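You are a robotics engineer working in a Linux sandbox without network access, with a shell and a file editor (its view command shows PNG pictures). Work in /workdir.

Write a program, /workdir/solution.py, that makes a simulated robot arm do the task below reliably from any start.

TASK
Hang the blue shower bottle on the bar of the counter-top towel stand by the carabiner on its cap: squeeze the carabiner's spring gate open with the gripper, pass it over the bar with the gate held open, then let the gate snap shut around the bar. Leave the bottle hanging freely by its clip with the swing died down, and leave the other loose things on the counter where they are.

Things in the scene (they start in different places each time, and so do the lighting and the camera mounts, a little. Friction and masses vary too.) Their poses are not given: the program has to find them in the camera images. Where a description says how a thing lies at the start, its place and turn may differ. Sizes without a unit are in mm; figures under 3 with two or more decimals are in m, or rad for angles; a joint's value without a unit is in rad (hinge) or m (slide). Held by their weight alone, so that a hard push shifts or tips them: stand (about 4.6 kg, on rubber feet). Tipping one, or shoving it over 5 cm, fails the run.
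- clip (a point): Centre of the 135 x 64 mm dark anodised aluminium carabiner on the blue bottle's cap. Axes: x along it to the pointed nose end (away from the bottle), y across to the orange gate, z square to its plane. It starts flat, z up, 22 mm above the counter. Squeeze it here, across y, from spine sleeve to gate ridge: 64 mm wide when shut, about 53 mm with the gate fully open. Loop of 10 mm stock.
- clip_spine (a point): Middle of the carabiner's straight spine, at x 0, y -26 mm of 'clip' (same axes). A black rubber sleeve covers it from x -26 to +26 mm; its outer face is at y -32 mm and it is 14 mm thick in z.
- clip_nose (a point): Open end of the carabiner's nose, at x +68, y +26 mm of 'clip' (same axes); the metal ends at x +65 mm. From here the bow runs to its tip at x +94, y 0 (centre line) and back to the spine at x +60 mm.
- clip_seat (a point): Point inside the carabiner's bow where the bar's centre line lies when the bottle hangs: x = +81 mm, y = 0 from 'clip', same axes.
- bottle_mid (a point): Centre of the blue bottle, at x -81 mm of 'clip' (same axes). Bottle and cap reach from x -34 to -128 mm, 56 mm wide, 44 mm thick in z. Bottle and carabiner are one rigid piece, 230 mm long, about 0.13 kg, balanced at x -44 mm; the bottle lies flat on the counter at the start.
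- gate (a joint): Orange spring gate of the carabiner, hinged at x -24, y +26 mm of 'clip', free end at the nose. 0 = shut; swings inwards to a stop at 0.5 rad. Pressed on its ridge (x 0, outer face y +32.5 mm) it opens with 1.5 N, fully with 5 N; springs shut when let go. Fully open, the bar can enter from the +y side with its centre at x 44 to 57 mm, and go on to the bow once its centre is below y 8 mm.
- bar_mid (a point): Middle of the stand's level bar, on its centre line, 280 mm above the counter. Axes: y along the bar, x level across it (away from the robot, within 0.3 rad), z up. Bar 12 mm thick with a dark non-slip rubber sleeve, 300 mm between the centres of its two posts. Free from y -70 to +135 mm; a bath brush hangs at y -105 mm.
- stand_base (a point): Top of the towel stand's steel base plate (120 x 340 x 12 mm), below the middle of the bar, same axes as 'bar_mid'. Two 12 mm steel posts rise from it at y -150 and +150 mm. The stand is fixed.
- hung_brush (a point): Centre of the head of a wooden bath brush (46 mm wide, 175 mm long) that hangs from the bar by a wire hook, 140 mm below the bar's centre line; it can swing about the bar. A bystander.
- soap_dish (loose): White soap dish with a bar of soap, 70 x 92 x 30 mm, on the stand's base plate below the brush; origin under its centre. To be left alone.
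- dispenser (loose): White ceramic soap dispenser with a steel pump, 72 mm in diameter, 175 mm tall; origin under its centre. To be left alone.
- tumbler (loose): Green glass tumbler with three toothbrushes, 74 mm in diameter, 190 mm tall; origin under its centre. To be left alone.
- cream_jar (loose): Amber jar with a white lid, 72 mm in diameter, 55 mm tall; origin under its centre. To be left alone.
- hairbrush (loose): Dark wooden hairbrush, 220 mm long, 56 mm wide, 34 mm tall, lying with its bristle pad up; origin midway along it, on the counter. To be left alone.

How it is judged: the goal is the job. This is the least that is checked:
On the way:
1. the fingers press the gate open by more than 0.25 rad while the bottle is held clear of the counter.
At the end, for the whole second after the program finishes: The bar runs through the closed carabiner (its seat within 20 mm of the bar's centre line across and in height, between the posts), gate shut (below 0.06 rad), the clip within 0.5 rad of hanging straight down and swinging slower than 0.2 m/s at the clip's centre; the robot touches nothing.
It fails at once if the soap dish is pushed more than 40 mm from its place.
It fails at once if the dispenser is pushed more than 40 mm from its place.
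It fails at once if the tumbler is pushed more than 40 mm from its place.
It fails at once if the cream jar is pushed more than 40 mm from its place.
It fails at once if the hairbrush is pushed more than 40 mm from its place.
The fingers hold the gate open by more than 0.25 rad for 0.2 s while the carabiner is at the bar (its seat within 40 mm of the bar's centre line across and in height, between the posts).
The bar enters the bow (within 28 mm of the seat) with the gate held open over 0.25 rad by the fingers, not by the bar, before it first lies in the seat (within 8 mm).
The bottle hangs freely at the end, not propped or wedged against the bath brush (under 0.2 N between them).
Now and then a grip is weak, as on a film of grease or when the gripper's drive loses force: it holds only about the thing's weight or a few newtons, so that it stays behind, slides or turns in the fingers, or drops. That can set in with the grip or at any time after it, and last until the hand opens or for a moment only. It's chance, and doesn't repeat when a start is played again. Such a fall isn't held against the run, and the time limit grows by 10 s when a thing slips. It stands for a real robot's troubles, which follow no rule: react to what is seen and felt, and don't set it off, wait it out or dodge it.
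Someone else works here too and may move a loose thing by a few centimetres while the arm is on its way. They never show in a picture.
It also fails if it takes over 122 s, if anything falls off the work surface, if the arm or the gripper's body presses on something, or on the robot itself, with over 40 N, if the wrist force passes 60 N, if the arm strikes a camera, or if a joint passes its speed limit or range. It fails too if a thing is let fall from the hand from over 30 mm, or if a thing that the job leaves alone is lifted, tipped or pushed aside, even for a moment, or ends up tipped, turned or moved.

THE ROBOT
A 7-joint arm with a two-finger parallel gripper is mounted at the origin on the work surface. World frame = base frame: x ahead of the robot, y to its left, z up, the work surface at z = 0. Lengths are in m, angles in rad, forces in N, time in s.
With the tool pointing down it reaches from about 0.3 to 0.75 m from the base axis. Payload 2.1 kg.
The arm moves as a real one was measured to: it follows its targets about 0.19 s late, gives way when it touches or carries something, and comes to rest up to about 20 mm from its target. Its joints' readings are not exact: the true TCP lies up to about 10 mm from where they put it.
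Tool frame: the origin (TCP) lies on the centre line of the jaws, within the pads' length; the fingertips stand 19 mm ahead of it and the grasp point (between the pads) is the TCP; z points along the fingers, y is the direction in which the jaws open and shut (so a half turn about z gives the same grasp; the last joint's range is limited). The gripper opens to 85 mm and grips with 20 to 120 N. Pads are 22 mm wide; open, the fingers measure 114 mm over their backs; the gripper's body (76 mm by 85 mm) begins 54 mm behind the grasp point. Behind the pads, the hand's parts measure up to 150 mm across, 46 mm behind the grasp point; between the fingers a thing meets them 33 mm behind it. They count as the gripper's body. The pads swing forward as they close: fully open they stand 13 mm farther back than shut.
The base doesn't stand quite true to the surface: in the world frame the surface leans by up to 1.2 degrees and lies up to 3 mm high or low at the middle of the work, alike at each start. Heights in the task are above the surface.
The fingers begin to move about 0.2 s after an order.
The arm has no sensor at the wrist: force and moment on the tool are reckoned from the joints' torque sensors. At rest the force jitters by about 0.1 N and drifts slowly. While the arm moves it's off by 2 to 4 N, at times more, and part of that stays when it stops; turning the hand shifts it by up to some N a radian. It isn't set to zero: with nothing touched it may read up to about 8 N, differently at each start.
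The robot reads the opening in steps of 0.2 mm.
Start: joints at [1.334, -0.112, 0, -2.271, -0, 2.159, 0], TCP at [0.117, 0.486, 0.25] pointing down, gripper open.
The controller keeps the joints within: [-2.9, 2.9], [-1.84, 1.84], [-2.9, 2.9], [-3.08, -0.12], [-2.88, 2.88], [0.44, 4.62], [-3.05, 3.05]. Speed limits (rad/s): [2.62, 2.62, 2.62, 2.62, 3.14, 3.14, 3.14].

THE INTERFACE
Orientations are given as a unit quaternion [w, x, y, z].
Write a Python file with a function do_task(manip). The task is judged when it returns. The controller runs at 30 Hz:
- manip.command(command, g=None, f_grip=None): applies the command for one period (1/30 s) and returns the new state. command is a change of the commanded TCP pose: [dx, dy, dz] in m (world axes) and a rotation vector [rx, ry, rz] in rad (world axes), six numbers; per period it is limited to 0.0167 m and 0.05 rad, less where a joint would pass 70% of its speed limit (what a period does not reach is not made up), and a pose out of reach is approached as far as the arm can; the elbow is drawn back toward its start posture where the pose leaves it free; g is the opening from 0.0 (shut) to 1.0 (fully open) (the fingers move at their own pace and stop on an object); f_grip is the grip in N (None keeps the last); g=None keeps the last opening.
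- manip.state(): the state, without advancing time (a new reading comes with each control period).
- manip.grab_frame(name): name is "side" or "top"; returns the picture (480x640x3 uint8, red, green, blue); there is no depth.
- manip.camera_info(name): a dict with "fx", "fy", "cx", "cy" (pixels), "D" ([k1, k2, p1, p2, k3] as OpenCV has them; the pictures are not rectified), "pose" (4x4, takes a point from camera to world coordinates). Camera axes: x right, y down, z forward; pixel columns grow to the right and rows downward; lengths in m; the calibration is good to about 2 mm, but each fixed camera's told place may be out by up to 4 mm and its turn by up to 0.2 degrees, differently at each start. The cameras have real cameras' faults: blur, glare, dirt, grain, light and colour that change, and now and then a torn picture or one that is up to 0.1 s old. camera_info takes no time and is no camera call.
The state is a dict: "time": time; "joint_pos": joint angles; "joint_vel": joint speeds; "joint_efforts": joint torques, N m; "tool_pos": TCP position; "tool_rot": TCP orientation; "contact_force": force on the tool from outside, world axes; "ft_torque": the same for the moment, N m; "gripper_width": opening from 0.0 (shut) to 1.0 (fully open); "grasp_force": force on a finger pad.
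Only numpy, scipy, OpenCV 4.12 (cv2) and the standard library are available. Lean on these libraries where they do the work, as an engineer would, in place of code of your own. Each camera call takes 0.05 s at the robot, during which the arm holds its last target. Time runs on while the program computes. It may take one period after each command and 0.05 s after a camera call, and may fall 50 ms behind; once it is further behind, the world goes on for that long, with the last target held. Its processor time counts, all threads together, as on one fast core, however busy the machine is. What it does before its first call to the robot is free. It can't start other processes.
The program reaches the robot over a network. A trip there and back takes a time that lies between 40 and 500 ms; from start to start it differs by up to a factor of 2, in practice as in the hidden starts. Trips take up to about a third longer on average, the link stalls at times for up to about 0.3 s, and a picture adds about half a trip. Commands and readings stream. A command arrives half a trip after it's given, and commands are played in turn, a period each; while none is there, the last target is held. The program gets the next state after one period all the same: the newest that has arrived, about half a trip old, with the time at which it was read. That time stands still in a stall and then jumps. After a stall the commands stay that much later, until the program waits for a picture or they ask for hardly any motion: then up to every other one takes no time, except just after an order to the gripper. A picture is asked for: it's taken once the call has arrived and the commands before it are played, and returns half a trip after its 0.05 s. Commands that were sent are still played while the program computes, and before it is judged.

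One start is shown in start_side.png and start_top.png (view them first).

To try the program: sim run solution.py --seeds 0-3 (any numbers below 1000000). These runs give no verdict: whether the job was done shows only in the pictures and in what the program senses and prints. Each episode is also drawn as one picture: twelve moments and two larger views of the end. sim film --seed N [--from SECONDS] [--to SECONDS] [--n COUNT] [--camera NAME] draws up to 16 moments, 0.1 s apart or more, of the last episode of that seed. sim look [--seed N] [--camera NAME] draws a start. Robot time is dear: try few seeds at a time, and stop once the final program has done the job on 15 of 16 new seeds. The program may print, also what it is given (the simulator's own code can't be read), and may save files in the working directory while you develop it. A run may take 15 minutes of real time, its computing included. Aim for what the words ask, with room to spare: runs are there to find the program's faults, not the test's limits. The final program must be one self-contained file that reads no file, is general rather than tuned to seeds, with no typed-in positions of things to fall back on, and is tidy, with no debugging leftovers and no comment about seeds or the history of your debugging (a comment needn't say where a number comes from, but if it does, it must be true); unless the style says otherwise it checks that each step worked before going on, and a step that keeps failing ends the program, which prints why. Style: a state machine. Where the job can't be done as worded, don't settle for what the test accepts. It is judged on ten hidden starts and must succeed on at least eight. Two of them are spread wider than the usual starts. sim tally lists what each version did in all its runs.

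View /workdir/start_side.png

View /workdir/start_top.png

```bash
cd /workdir; ls -la; sim --help; sim run --help; sim film --help; sim look --help; nproc; python3 -V; python3 -c "import matplotlib"
```

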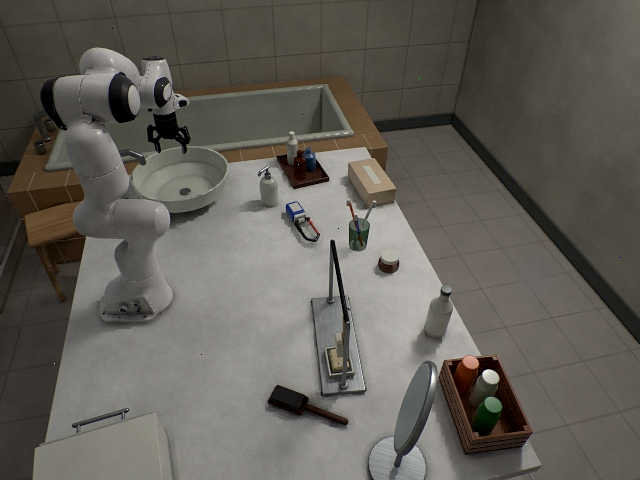

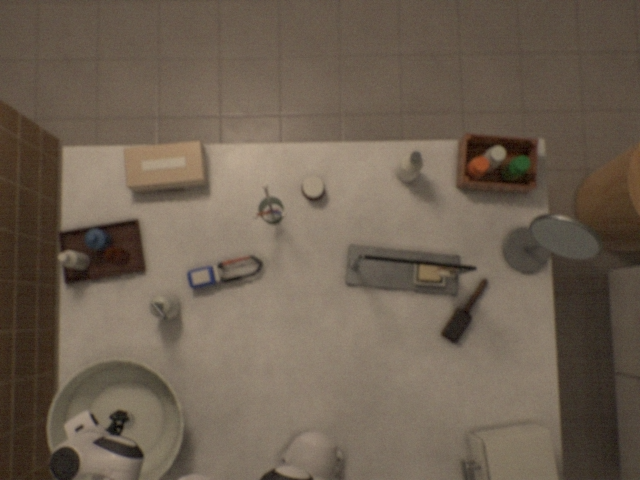

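```text
total 840
drwxr-xr-x  3 agent agent   4096 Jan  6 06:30 .
drwxr-xr-x 23 root  root    4096 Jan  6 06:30 ..
drwxr-xr-x  2 agent agent   4096 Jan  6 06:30 pics
-rw-r--r--  1 agent agent 436080 Jan  1  1970 start_side.png
-rw-r--r--  1 agent agent 407237 Jan  1  1970 start_top.png
usage: sim [-h] {run,look,film,tally} ...

positional arguments:
  {run,look,film,tally}

options:
  -h, --help            show this help message and exit
usage: sim run [-h] [--seeds SEEDS] [--film] program

positional arguments:
  program

options:
  -h, --help     show this help message and exit
  --seeds SEEDS
  --film
usage: sim film [-h] [--seed SEED] [--from START] [--to STOP] [--n N]
                [--camera CAMERA]

options:
  -h, --help       show this help message and exit
  --seed SEED
  --from START
  --to STOP
  --n N
  --camera CAMERA
usage: sim look [-h] [--seed SEED] [--camera CAMERA]

options:
  -h, --help       show this help message and exit
  --seed SEED
  --camera CAMERA
4
Python 3.13.15
Traceback (most recent call last):
  File "<string>", line 1, in <module>
    import matplotlib
ModuleNotFoundError: No module named 'matplotlib'
```

```bash
cd /workdir; ls pics; sim look --seed 1; sim look --seed 2 --camera top; sim look --seed 2 --camera foo; ls pics; sim tally
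```

```bash
cd /workdir; mkdir -p data; cat > probe.py <<'E'
import numpy as np, cv2, pickle, time, os
def do_task(m):
    s=m.state(); print(s)
    out={}
    for c in ("side","top"):
        out[c+"_info"]=m.camera_info(c); print(out[c+"_info"])
        out[c]=[]
        for i in range(4):
            out[c].append(m.grab_frame(c)); print(m.state()["time"])
    k=len(os.listdir("data"))
    pickle.dump(out,open(f"data/s{time.time_ns()}.pkl","wb"))
E
sim run probe.py --seeds 0-1; ls data pics
```

```text
picture: /workdir/pics/look_1.png
picture: /workdir/pics/look_2.png
look_1.png
look_2.png
no runs yet
refused: cameras: side, top
```

```text
seed 0: ran (6.58 s)
  peaks (forces smoothed over 0.04 s; joint_speed as a share of its limit): {'wrist_N': 0.05, 'joint_speed': 0.0}
  printed:
    {'time': 0.0, 'joint_pos': array([ 1.33398649e+00, -1.07277254e-01,  2.60880898e-05, -2.27053158e+00,
           -1.34439828e-07,  2.15917242e+00,  2.56143868e-05]), 'joint_vel': array([-0.00075637, -0.00035232, -0.00063967, -0.00045011,  0.00031614,
            0.00103934, -0.00049128]), 'joint_efforts': array([  0.24746386, -28.18274129,   0.09194577,  23.62677868,
             0.89148135,   2.25805611,  -0.10296781]), 'tool_pos': array([0.11722956, 0.48580236, 0.24827308]), 'tool_rot': array([ 0.00126377,  0.78568352,  0.61862529, -0.00160261]), 'contact_force': array([ 1.39120466,  1.4467954 , -2.34510455]), 'ft_torque': array([ 0.19266112, -0.34471225, -0.09912832]), 'grasp_force': 0.0, 'gripper_width': 1.0007259953161591}
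    {'fx': 463.1133333333333, 'fy': 462.9133333333333, 'cx': 319.70666666666665, 'cy': 245.05999999999997, 'D': array([-7.390e-03, -5.318e-02, -5.800e-04,  2.000e-05,  3.621e-02]), 'pose': array([[ 0.96848317, -0.17140189,  0.18072559,  0.31865986],
           [-0.24902999, -0.65193052,  0.7162197 , -1.06680416],
           [-0.00494088, -0.73865282, -0.67406795,  1.13696801],
           [ 0.        ,  0.        ,  0.        ,  1.        ]])}
    0.4333
    1.0667
    1.7333
    2.4417
    {'fx': 608.4, 'fy': 608.4, 'cx': 325.6333333333334, 'cy': 259.5, 'D': array([-0.0055,  0.    ,  0.    ,  0.    ,  0.    ]), 'pose': array([[-0.00584491, -0.99626707,  0.08612646,  0.42983674],
           [-0.99993986,  0.00502369, -0.00974877, -0.0268555 ],
           [ 0.0092797 , -0.08617826, -0.99623652,  1.84783994],
           [ 0.        ,  0.        ,  0.        ,  1.        ]])}
    3.075
    3.725
    4.4417
    5.0917
seed 1: ran (5.32 s)
  peaks (forces smoothed over 0.04 s; joint_speed as a share of its limit): {'wrist_N': 0.05, 'joint_speed': 0.0}
  printed:
    {'time': 0.0, 'joint_pos': array([ 1.33400294e+00, -1.07262174e-01,  3.14113724e-06, -2.27054795e+00,
            4.51369147e-06,  2.15921594e+00, -6.90869515e-06]), 'joint_vel': array([-6.48047761e-04, -7.72082311e-05,  7.73660442e-04,  1.90742715e-04,
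            4.09123069e-04,  4.77037103e-04, -2.79044016e-04]), 'joint_efforts': array([ -0.06378091, -27.42197587,  -0.18829477,  24.24056543,
             0.63580653,   2.91521136,  -0.09210826]), 'tool_pos': array([0.11723249, 0.48580519, 0.24826194]), 'tool_rot': array([ 0.00125752,  0.78567623,  0.61863456, -0.00159985]), 'contact_force': array([-0.12356522, -2.25417777, -0.62832275]), 'ft_torque': array([-0.10484229,  0.02515078, -0.08565967]), 'grasp_force': 0.0, 'gripper_width': 1.0007259953161591}
    {'fx': 463.1133333333333, 'fy': 462.9133333333333, 'cx': 319.70666666666665, 'cy': 245.05999999999997, 'D': array([-7.390e-03, -5.318e-02, -5.800e-04,  2.000e-05,  3.621e-02]), 'pose': array([[ 0.96173118, -0.20835707,  0.17793387,  0.3183837 ],
           [-0.27206087, -0.64915773,  0.71033592, -1.05215081],
           [-0.03249637, -0.73156105, -0.68100104,  1.15103133],
           [ 0.        ,  0.        ,  0.        ,  1.        ]])}
    0.3333
    0.7917
    1.3333
    1.8417
    {'fx': 608.4, 'fy': 608.4, 'cx': 325.6333333333334, 'cy': 259.5, 'D': array([-0.0055,  0.    ,  0.    ,  0.    ,  0.    ]), 'pose': array([[-0.02014039, -0.9955471 ,  0.09208872,  0.41514686],
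           [-0.99978176,  0.01954315, -0.00738273, -0.01685043],
           [ 0.00555015, -0.09221732, -0.99572344,  1.87062964],
           [ 0.        ,  0.        ,  0.        ,  1.        ]])}
    2.4167
    2.9
    3.3917
    3.8667
2 run
data:
s1799217077883589291.pkl
s1799217079477452536.pkl

pics:
look_1.png
look_2.png
```

View /workdir/pics/look_1.png

View /workdir/pics/look_2.png

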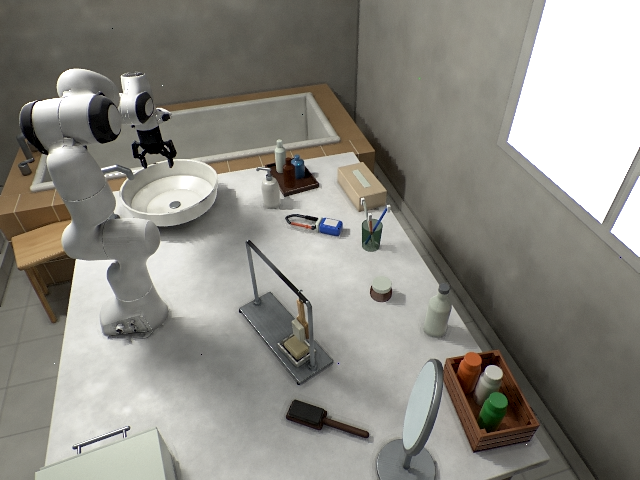

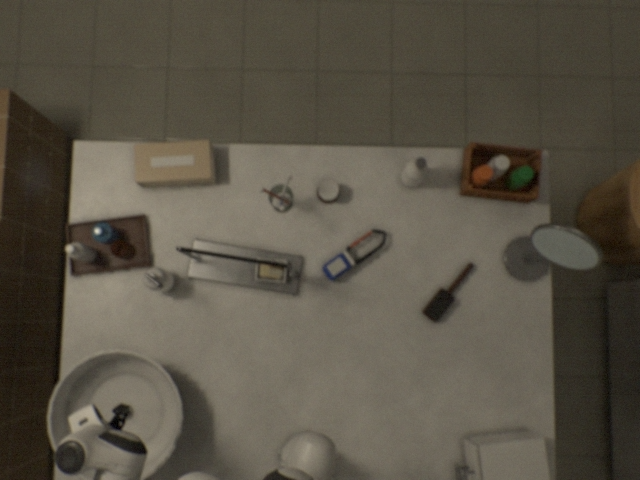

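```bash
cd /workdir; cat > probe.py <<'E'
import numpy as np, cv2, pickle, time, os
def do_task(m):
    out={}
    for c in ("side","top"):
        out[c+"_info"]=m.camera_info(c)
        out[c]=[m.grab_frame(c) for i in range(2)]
    name=f"data/s{time.time_ns()}.pkl"; print(name, round(m.state()["time"],2))
    pickle.dump(out,open(name,"wb"))
E
sim run probe.py --seeds 2-17 | grep -v peaks | grep -v printed | paste - - | tee probe.log; ls pics
```

```text
seed 2: ran (3.33 s)	    data/s1799217199745242347.pkl 1.88
seed 3: ran (4.26 s)	    data/s1799217201409384158.pkl 2.73
seed 4: ran (3.8 s)	    data/s1799217201094061947.pkl 2.33
seed 5: ran (3.82 s)	    data/s1799217201190583591.pkl 2.31
seed 6: ran (4.48 s)	    data/s1799217207263270519.pkl 2.94
seed 7: ran (4.63 s)	    data/s1799217209519874145.pkl 3.05
seed 8: ran (4.53 s)	    data/s1799217209340234286.pkl 2.98
seed 9: ran (3.66 s)	    data/s1799217209121768839.pkl 2.17
seed 10: ran (4.08 s)	    data/s1799217215092465103.pkl 2.58
seed 11: ran (3.28 s)	    data/s1799217216860623897.pkl 1.84
seed 12: ran (3.69 s)	    data/s1799217217246573774.pkl 2.22
seed 13: ran (4.18 s)	    data/s1799217217353203388.pkl 2.65
seed 14: ran (4.39 s)	    data/s1799217222678720851.pkl 2.84
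seed 15: ran (3.37 s)	    data/s1799217224625758324.pkl 1.89
seed 16: ran (3.26 s)	    data/s1799217223967631614.pkl 1.81
seed 17: ran (3.72 s)	    data/s1799217224223501108.pkl 2.24
16 run	
look_1.png
look_2.png
```

```bash
cd /workdir; mv data/s1799217077883589291.pkl data/0.pkl; mv data/s1799217079477452536.pkl data/1.pkl
grep ^seed probe.log | while read a n b c d f t; do mv $f data/${n%:}.pkl; done; ls data
python3 - <<'E'
import pickle,numpy as np,cv2
D=[pickle.load(open(f"data/{i}.pkl","rb")) for i in range(18)]
T=[];S=[]
for i,d in enumerate(D):
    t=d["top"][0][120:400,40:580,::-1].copy(); cv2.putText(t,str(i),(5,20),0,.7,(0,0,255),2);T.append(t)
    t=d["side"][0][120:460,140:540,::-1].copy(); cv2.putText(t,str(i),(5,20),0,.7,(0,0,255),2);S.append(t)
cv2.imwrite("pics/tops.png",np.vstack([np.hstack(T[i:i+3]) for i in range(0,18,3)]))
cv2.imwrite("pics/sides.png",np.vstack([np.hstack(S[i:i+4]) for i in range(0,16,4)]))
E
```

View /workdir/pics/tops.png

View /workdir/pics/sides.png

```text
0.pkl
1.pkl
10.pkl
11.pkl
12.pkl
13.pkl
14.pkl
15.pkl
16.pkl
17.pkl
2.pkl
3.pkl
4.pkl
5.pkl
6.pkl
7.pkl
8.pkl
9.pkl
```

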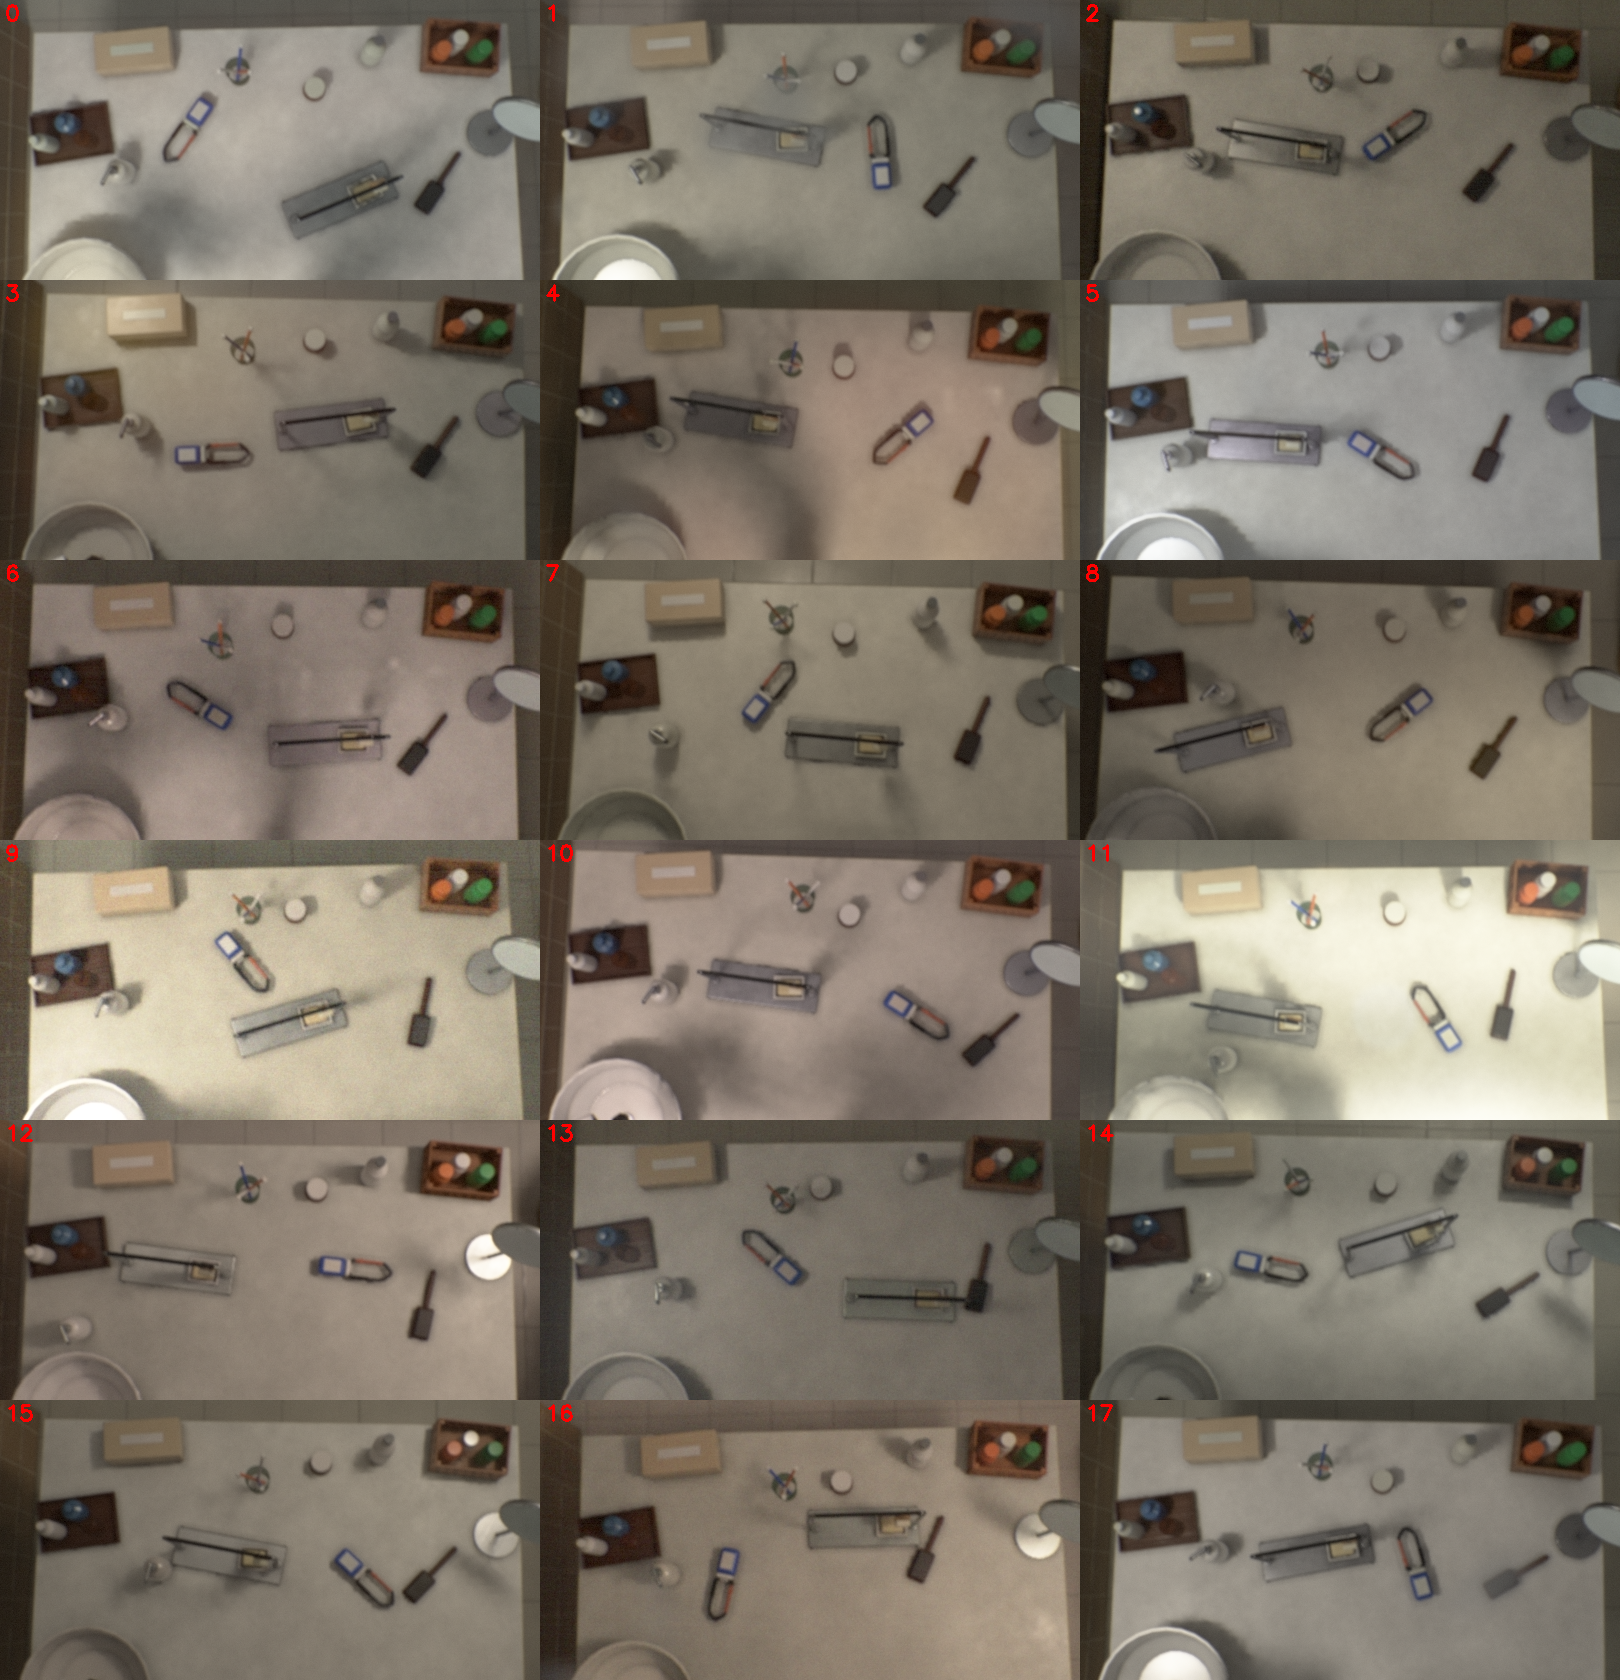

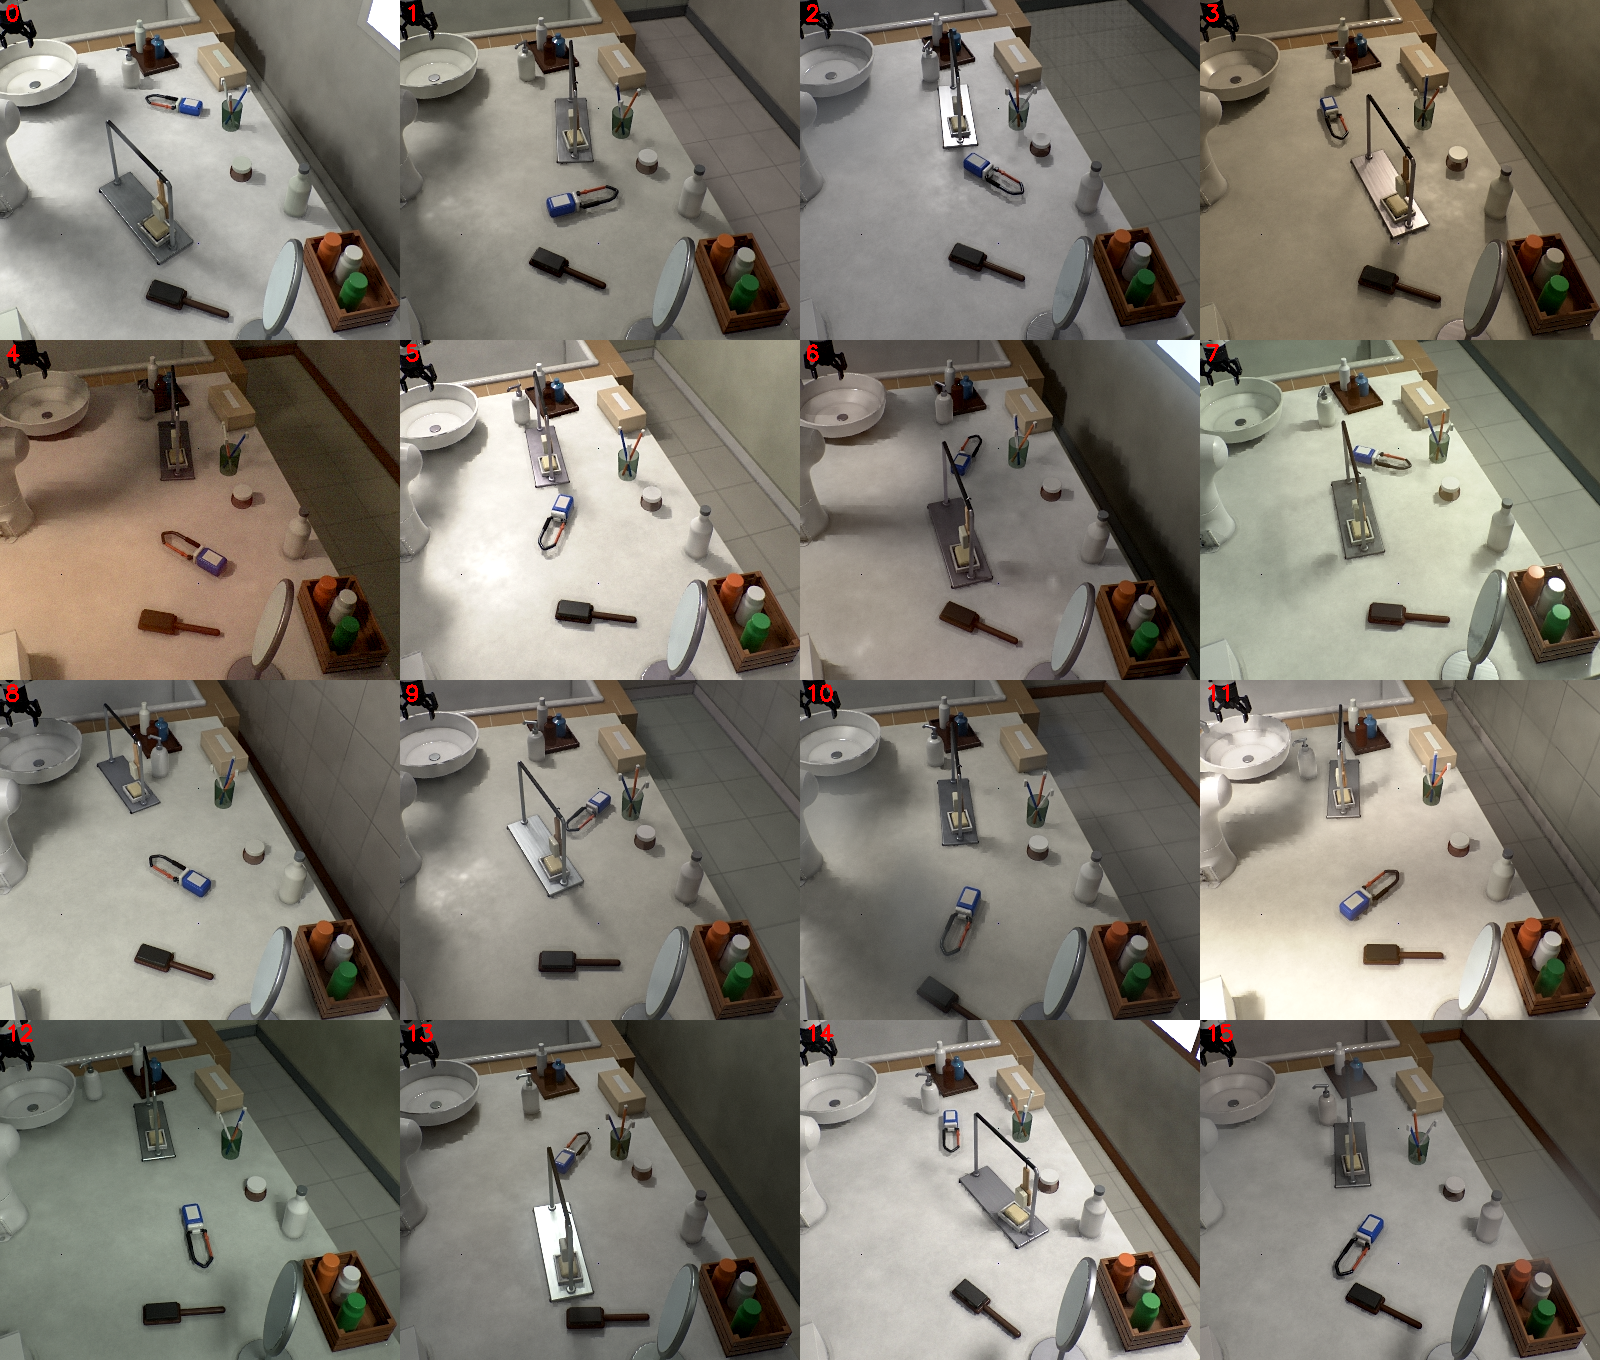

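```bash
cd /workdir; python3 - <<'E'
import pickle,numpy as np,cv2
D=[pickle.load(open(f"data/{i}.pkl","rb")) for i in range(18)]
def crop(i,c,x,y,w=50,k=6):
    im=np.mean(D[i][c],0).astype(np.uint8)[y-w:y+w,x-w:x+w,::-1]
    return cv2.resize(im,None,fx=k,fy=k,interpolation=cv2.INTER_CUBIC)
r1=[crop(1,"side",140+182,120+200,44),crop(11,"side",140+170,120+212,44),crop(5,"side",140+158,120+180,44)]
r2=[crop(1,"top",40+340,120+152,44),crop(11,"top",40+358,120+177,44),crop(5,"top",40+302,120+175,44)]
r3=[crop(14,"side",140+205,120+155,88,3),crop(14,"top",40+320,120+122,88,3),crop(11,"side",140+125,120+75,66,4)]
cv2.imwrite("pics/z.png",np.vstack([np.hstack(r1),np.hstack(r2),np.hstack(r3)]))
E
```

View /workdir/pics/z.png

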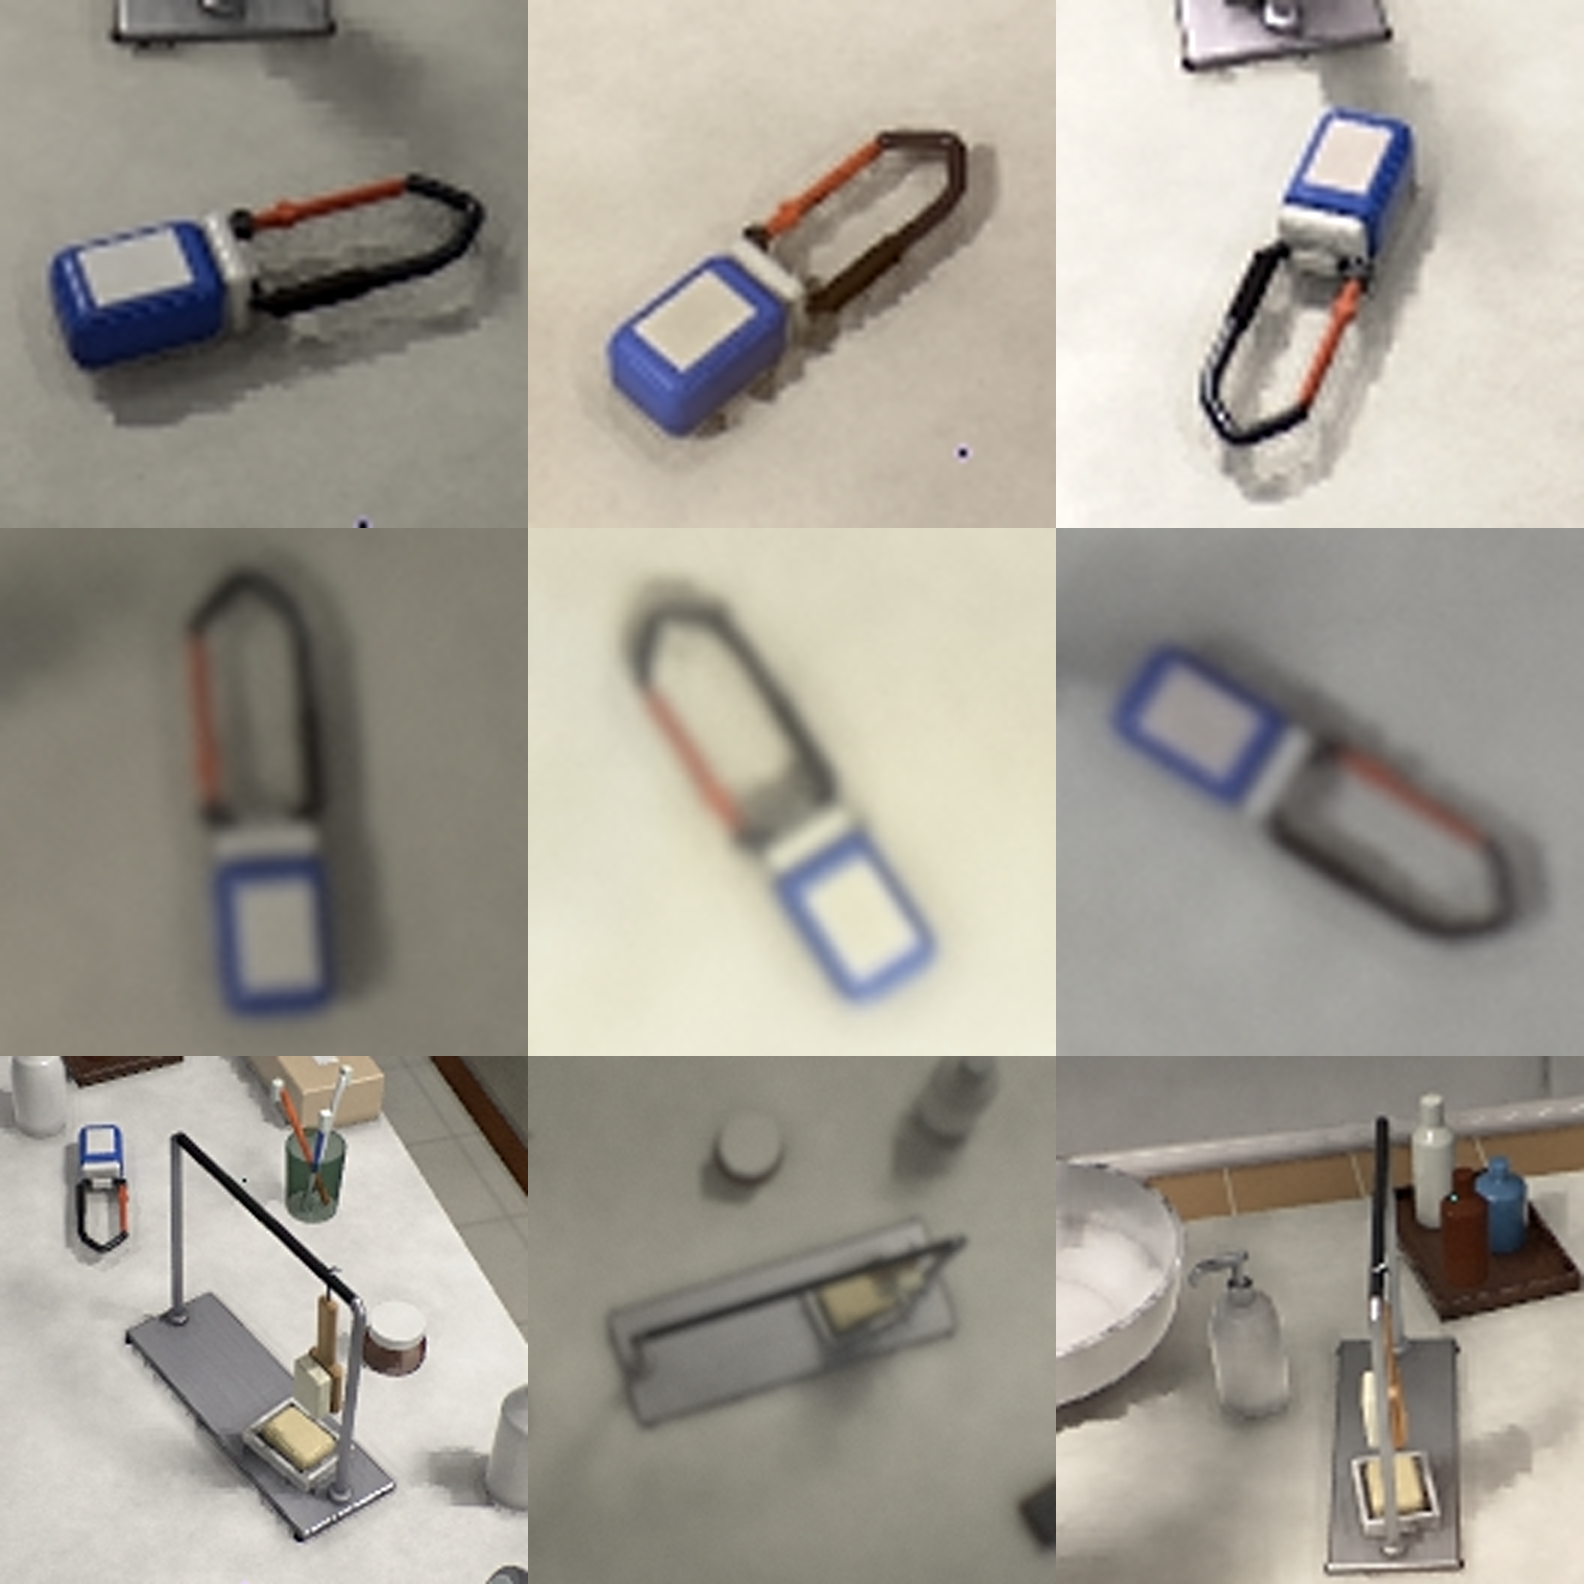

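```bash
cd /workdir; python3 - <<'E'
import pickle,numpy as np,cv2
from scipy.spatial.transform import Rotation as R
a=[0,0,0,0.0825,-0.0825,0,0.088]; d=[0.333,0,0.316,0,0.384,0,0]; al=np.array([0,-1,1,1,-1,1,1])*np.pi/2
q=[ 1.33398649e+00, -1.07277254e-01,  2.60880898e-05, -2.27053158e+00,-1.34439828e-07,  2.15917242e+00,  2.56143868e-05]
T=np.eye(4)
for i in range(7):
    ca,sa,c,s=np.cos(al[i]),np.sin(al[i]),np.cos(q[i]),np.sin(q[i])
    T=T@np.array([[c,-s,0,a[i]],[s*ca,c*ca,-sa,-sa*d[i]],[s*sa,c*sa,ca,ca*d[i]],[0,0,0,1]])
W=np.eye(4);W[:3,3]=[0.11722956, 0.48580236, 0.24827308];W[:3,:3]=R.from_quat([0.00126377,  0.78568352,  0.61862529, -0.00160261],scalar_first=True).as_matrix()
print((np.linalg.inv(T)@W).round(5))
for i in range(18):
    D=pickle.load(open(f"data/{i}.pkl","rb"))
    o=[]
    for c in("side","top"):
        A,B=[x.astype(np.float32) for x in D[c][:2]]
        e=cv2.GaussianBlur(A-B,(0,0),1.5)
        sh=cv2.phaseCorrelate(A.mean(2),B.mean(2))[0]
        o.append(f"{c} std {np.std(A-B):.1f} max {np.abs(e).max():.0f} gain {(A.mean((0,1))/B.mean((0,1))).round(3)} sh {np.round(sh,2)}")
    print(i,*o)
E
python3 -c "import scipy,numpy;print(scipy.__version__,numpy.__version__)"
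```

```text
[[ 1.     -0.      0.      0.    ]
 [ 0.      1.      0.      0.    ]
 [-0.     -0.      1.      0.2614]
 [ 0.      0.      0.      1.    ]]
0 side std 2.1 max 13 gain [1. 1. 1.] sh [0. 0.] top std 2.1 max 3 gain [0.993 0.993 0.993] sh [-0.01  0.01]
1 side std 1.9 max 5 gain [1. 1. 1.] sh [ 0. -0.] top std 2.1 max 2 gain [1. 1. 1.] sh [ 0.01 -0.  ]
2 side std 2.0 max 7 gain [1. 1. 1.] sh [0. 0.] top std 3.1 max 7 gain [1.012 1.012 1.012] sh [-0.  0.]
3 side std 2.3 max 5 gain [1. 1. 1.] sh [ 0. -0.] top std 2.3 max 3 gain [1. 1. 1.] sh [ 0. -0.]
4 side std 7.4 max 14 gain [1.001 1.001 1.001] sh [ 0.   -0.01] top std 3.5 max 8 gain [1.003 1.004 1.004] sh [ 0. -0.]
5 side std 2.8 max 4 gain [1. 1. 1.] sh [-0.  0.] top std 2.1 max 2 gain [0.997 0.997 0.997] sh [-0.  0.]
6 side std 7.4 max 24 gain [1.027 1.027 1.026] sh [-0. -0.] top std 3.4 max 10 gain [1.024 1.024 1.025] sh [0.   0.01]
7 side std 5.6 max 12 gain [1.001 1.001 1.001] sh [-0.  0.] top std 2.2 max 3 gain [0.999 0.999 0.999] sh [ 0. -0.]
8 side std 2.0 max 4 gain [1. 1. 1.] sh [-0.  0.] top std 6.2 max 14 gain [1.004 1.004 1.005] sh [0. 0.]
9 side std 2.8 max 5 gain [0.999 0.999 0.999] sh [0.   0.01] top std 4.5 max 12 gain [0.999 0.999 0.999] sh [ 0.02 -0.01]
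10 side std 14.3 max 31 gain [0.996 0.995 0.995] sh [-0.   -0.01] top std 2.2 max 3 gain [0.997 0.997 0.997] sh [-0.  0.]
11 side std 27.9 max 58 gain [0.996 0.997 1.001] sh [0.01 0.01] top std 26.5 max 60 gain [1.03  1.031 1.037] sh [ 0.03 -0.03]
12 side std 6.8 max 16 gain [0.993 0.994 0.993] sh [0. 0.] top std 2.2 max 3 gain [1. 1. 1.] sh [-0.02  0.  ]
13 side std 2.1 max 4 gain [1. 1. 1.] sh [ 0.   -0.01] top std 3.1 max 7 gain [1.008 1.008 1.008] sh [-0.   -0.01]
14 side std 3.1 max 6 gain [0.996 0.996 0.996] sh [0.   0.01] top std 13.1 max 30 gain [0.98  0.979 0.979] sh [ 0.01 -0.  ]
15 side std 2.1 max 4 gain [1. 1. 1.] sh [-0.  0.] top std 2.2 max 3 gain [1. 1. 1.] sh [-0.01  0.01]
16 side std 2.4 max 5 gain [1. 1. 1.] sh [-0.   -0.01] top std 3.0 max 7 gain [1.001 1.001 1.001] sh [0.02 0.02]
17 side std 6.2 max 9 gain [1.002 1.002 1.003] sh [ 0. -0.] top std 3.1 max 6 gain [0.996 0.996 0.996] sh [-0.    0.01]
1.16.1 2.3.5
```

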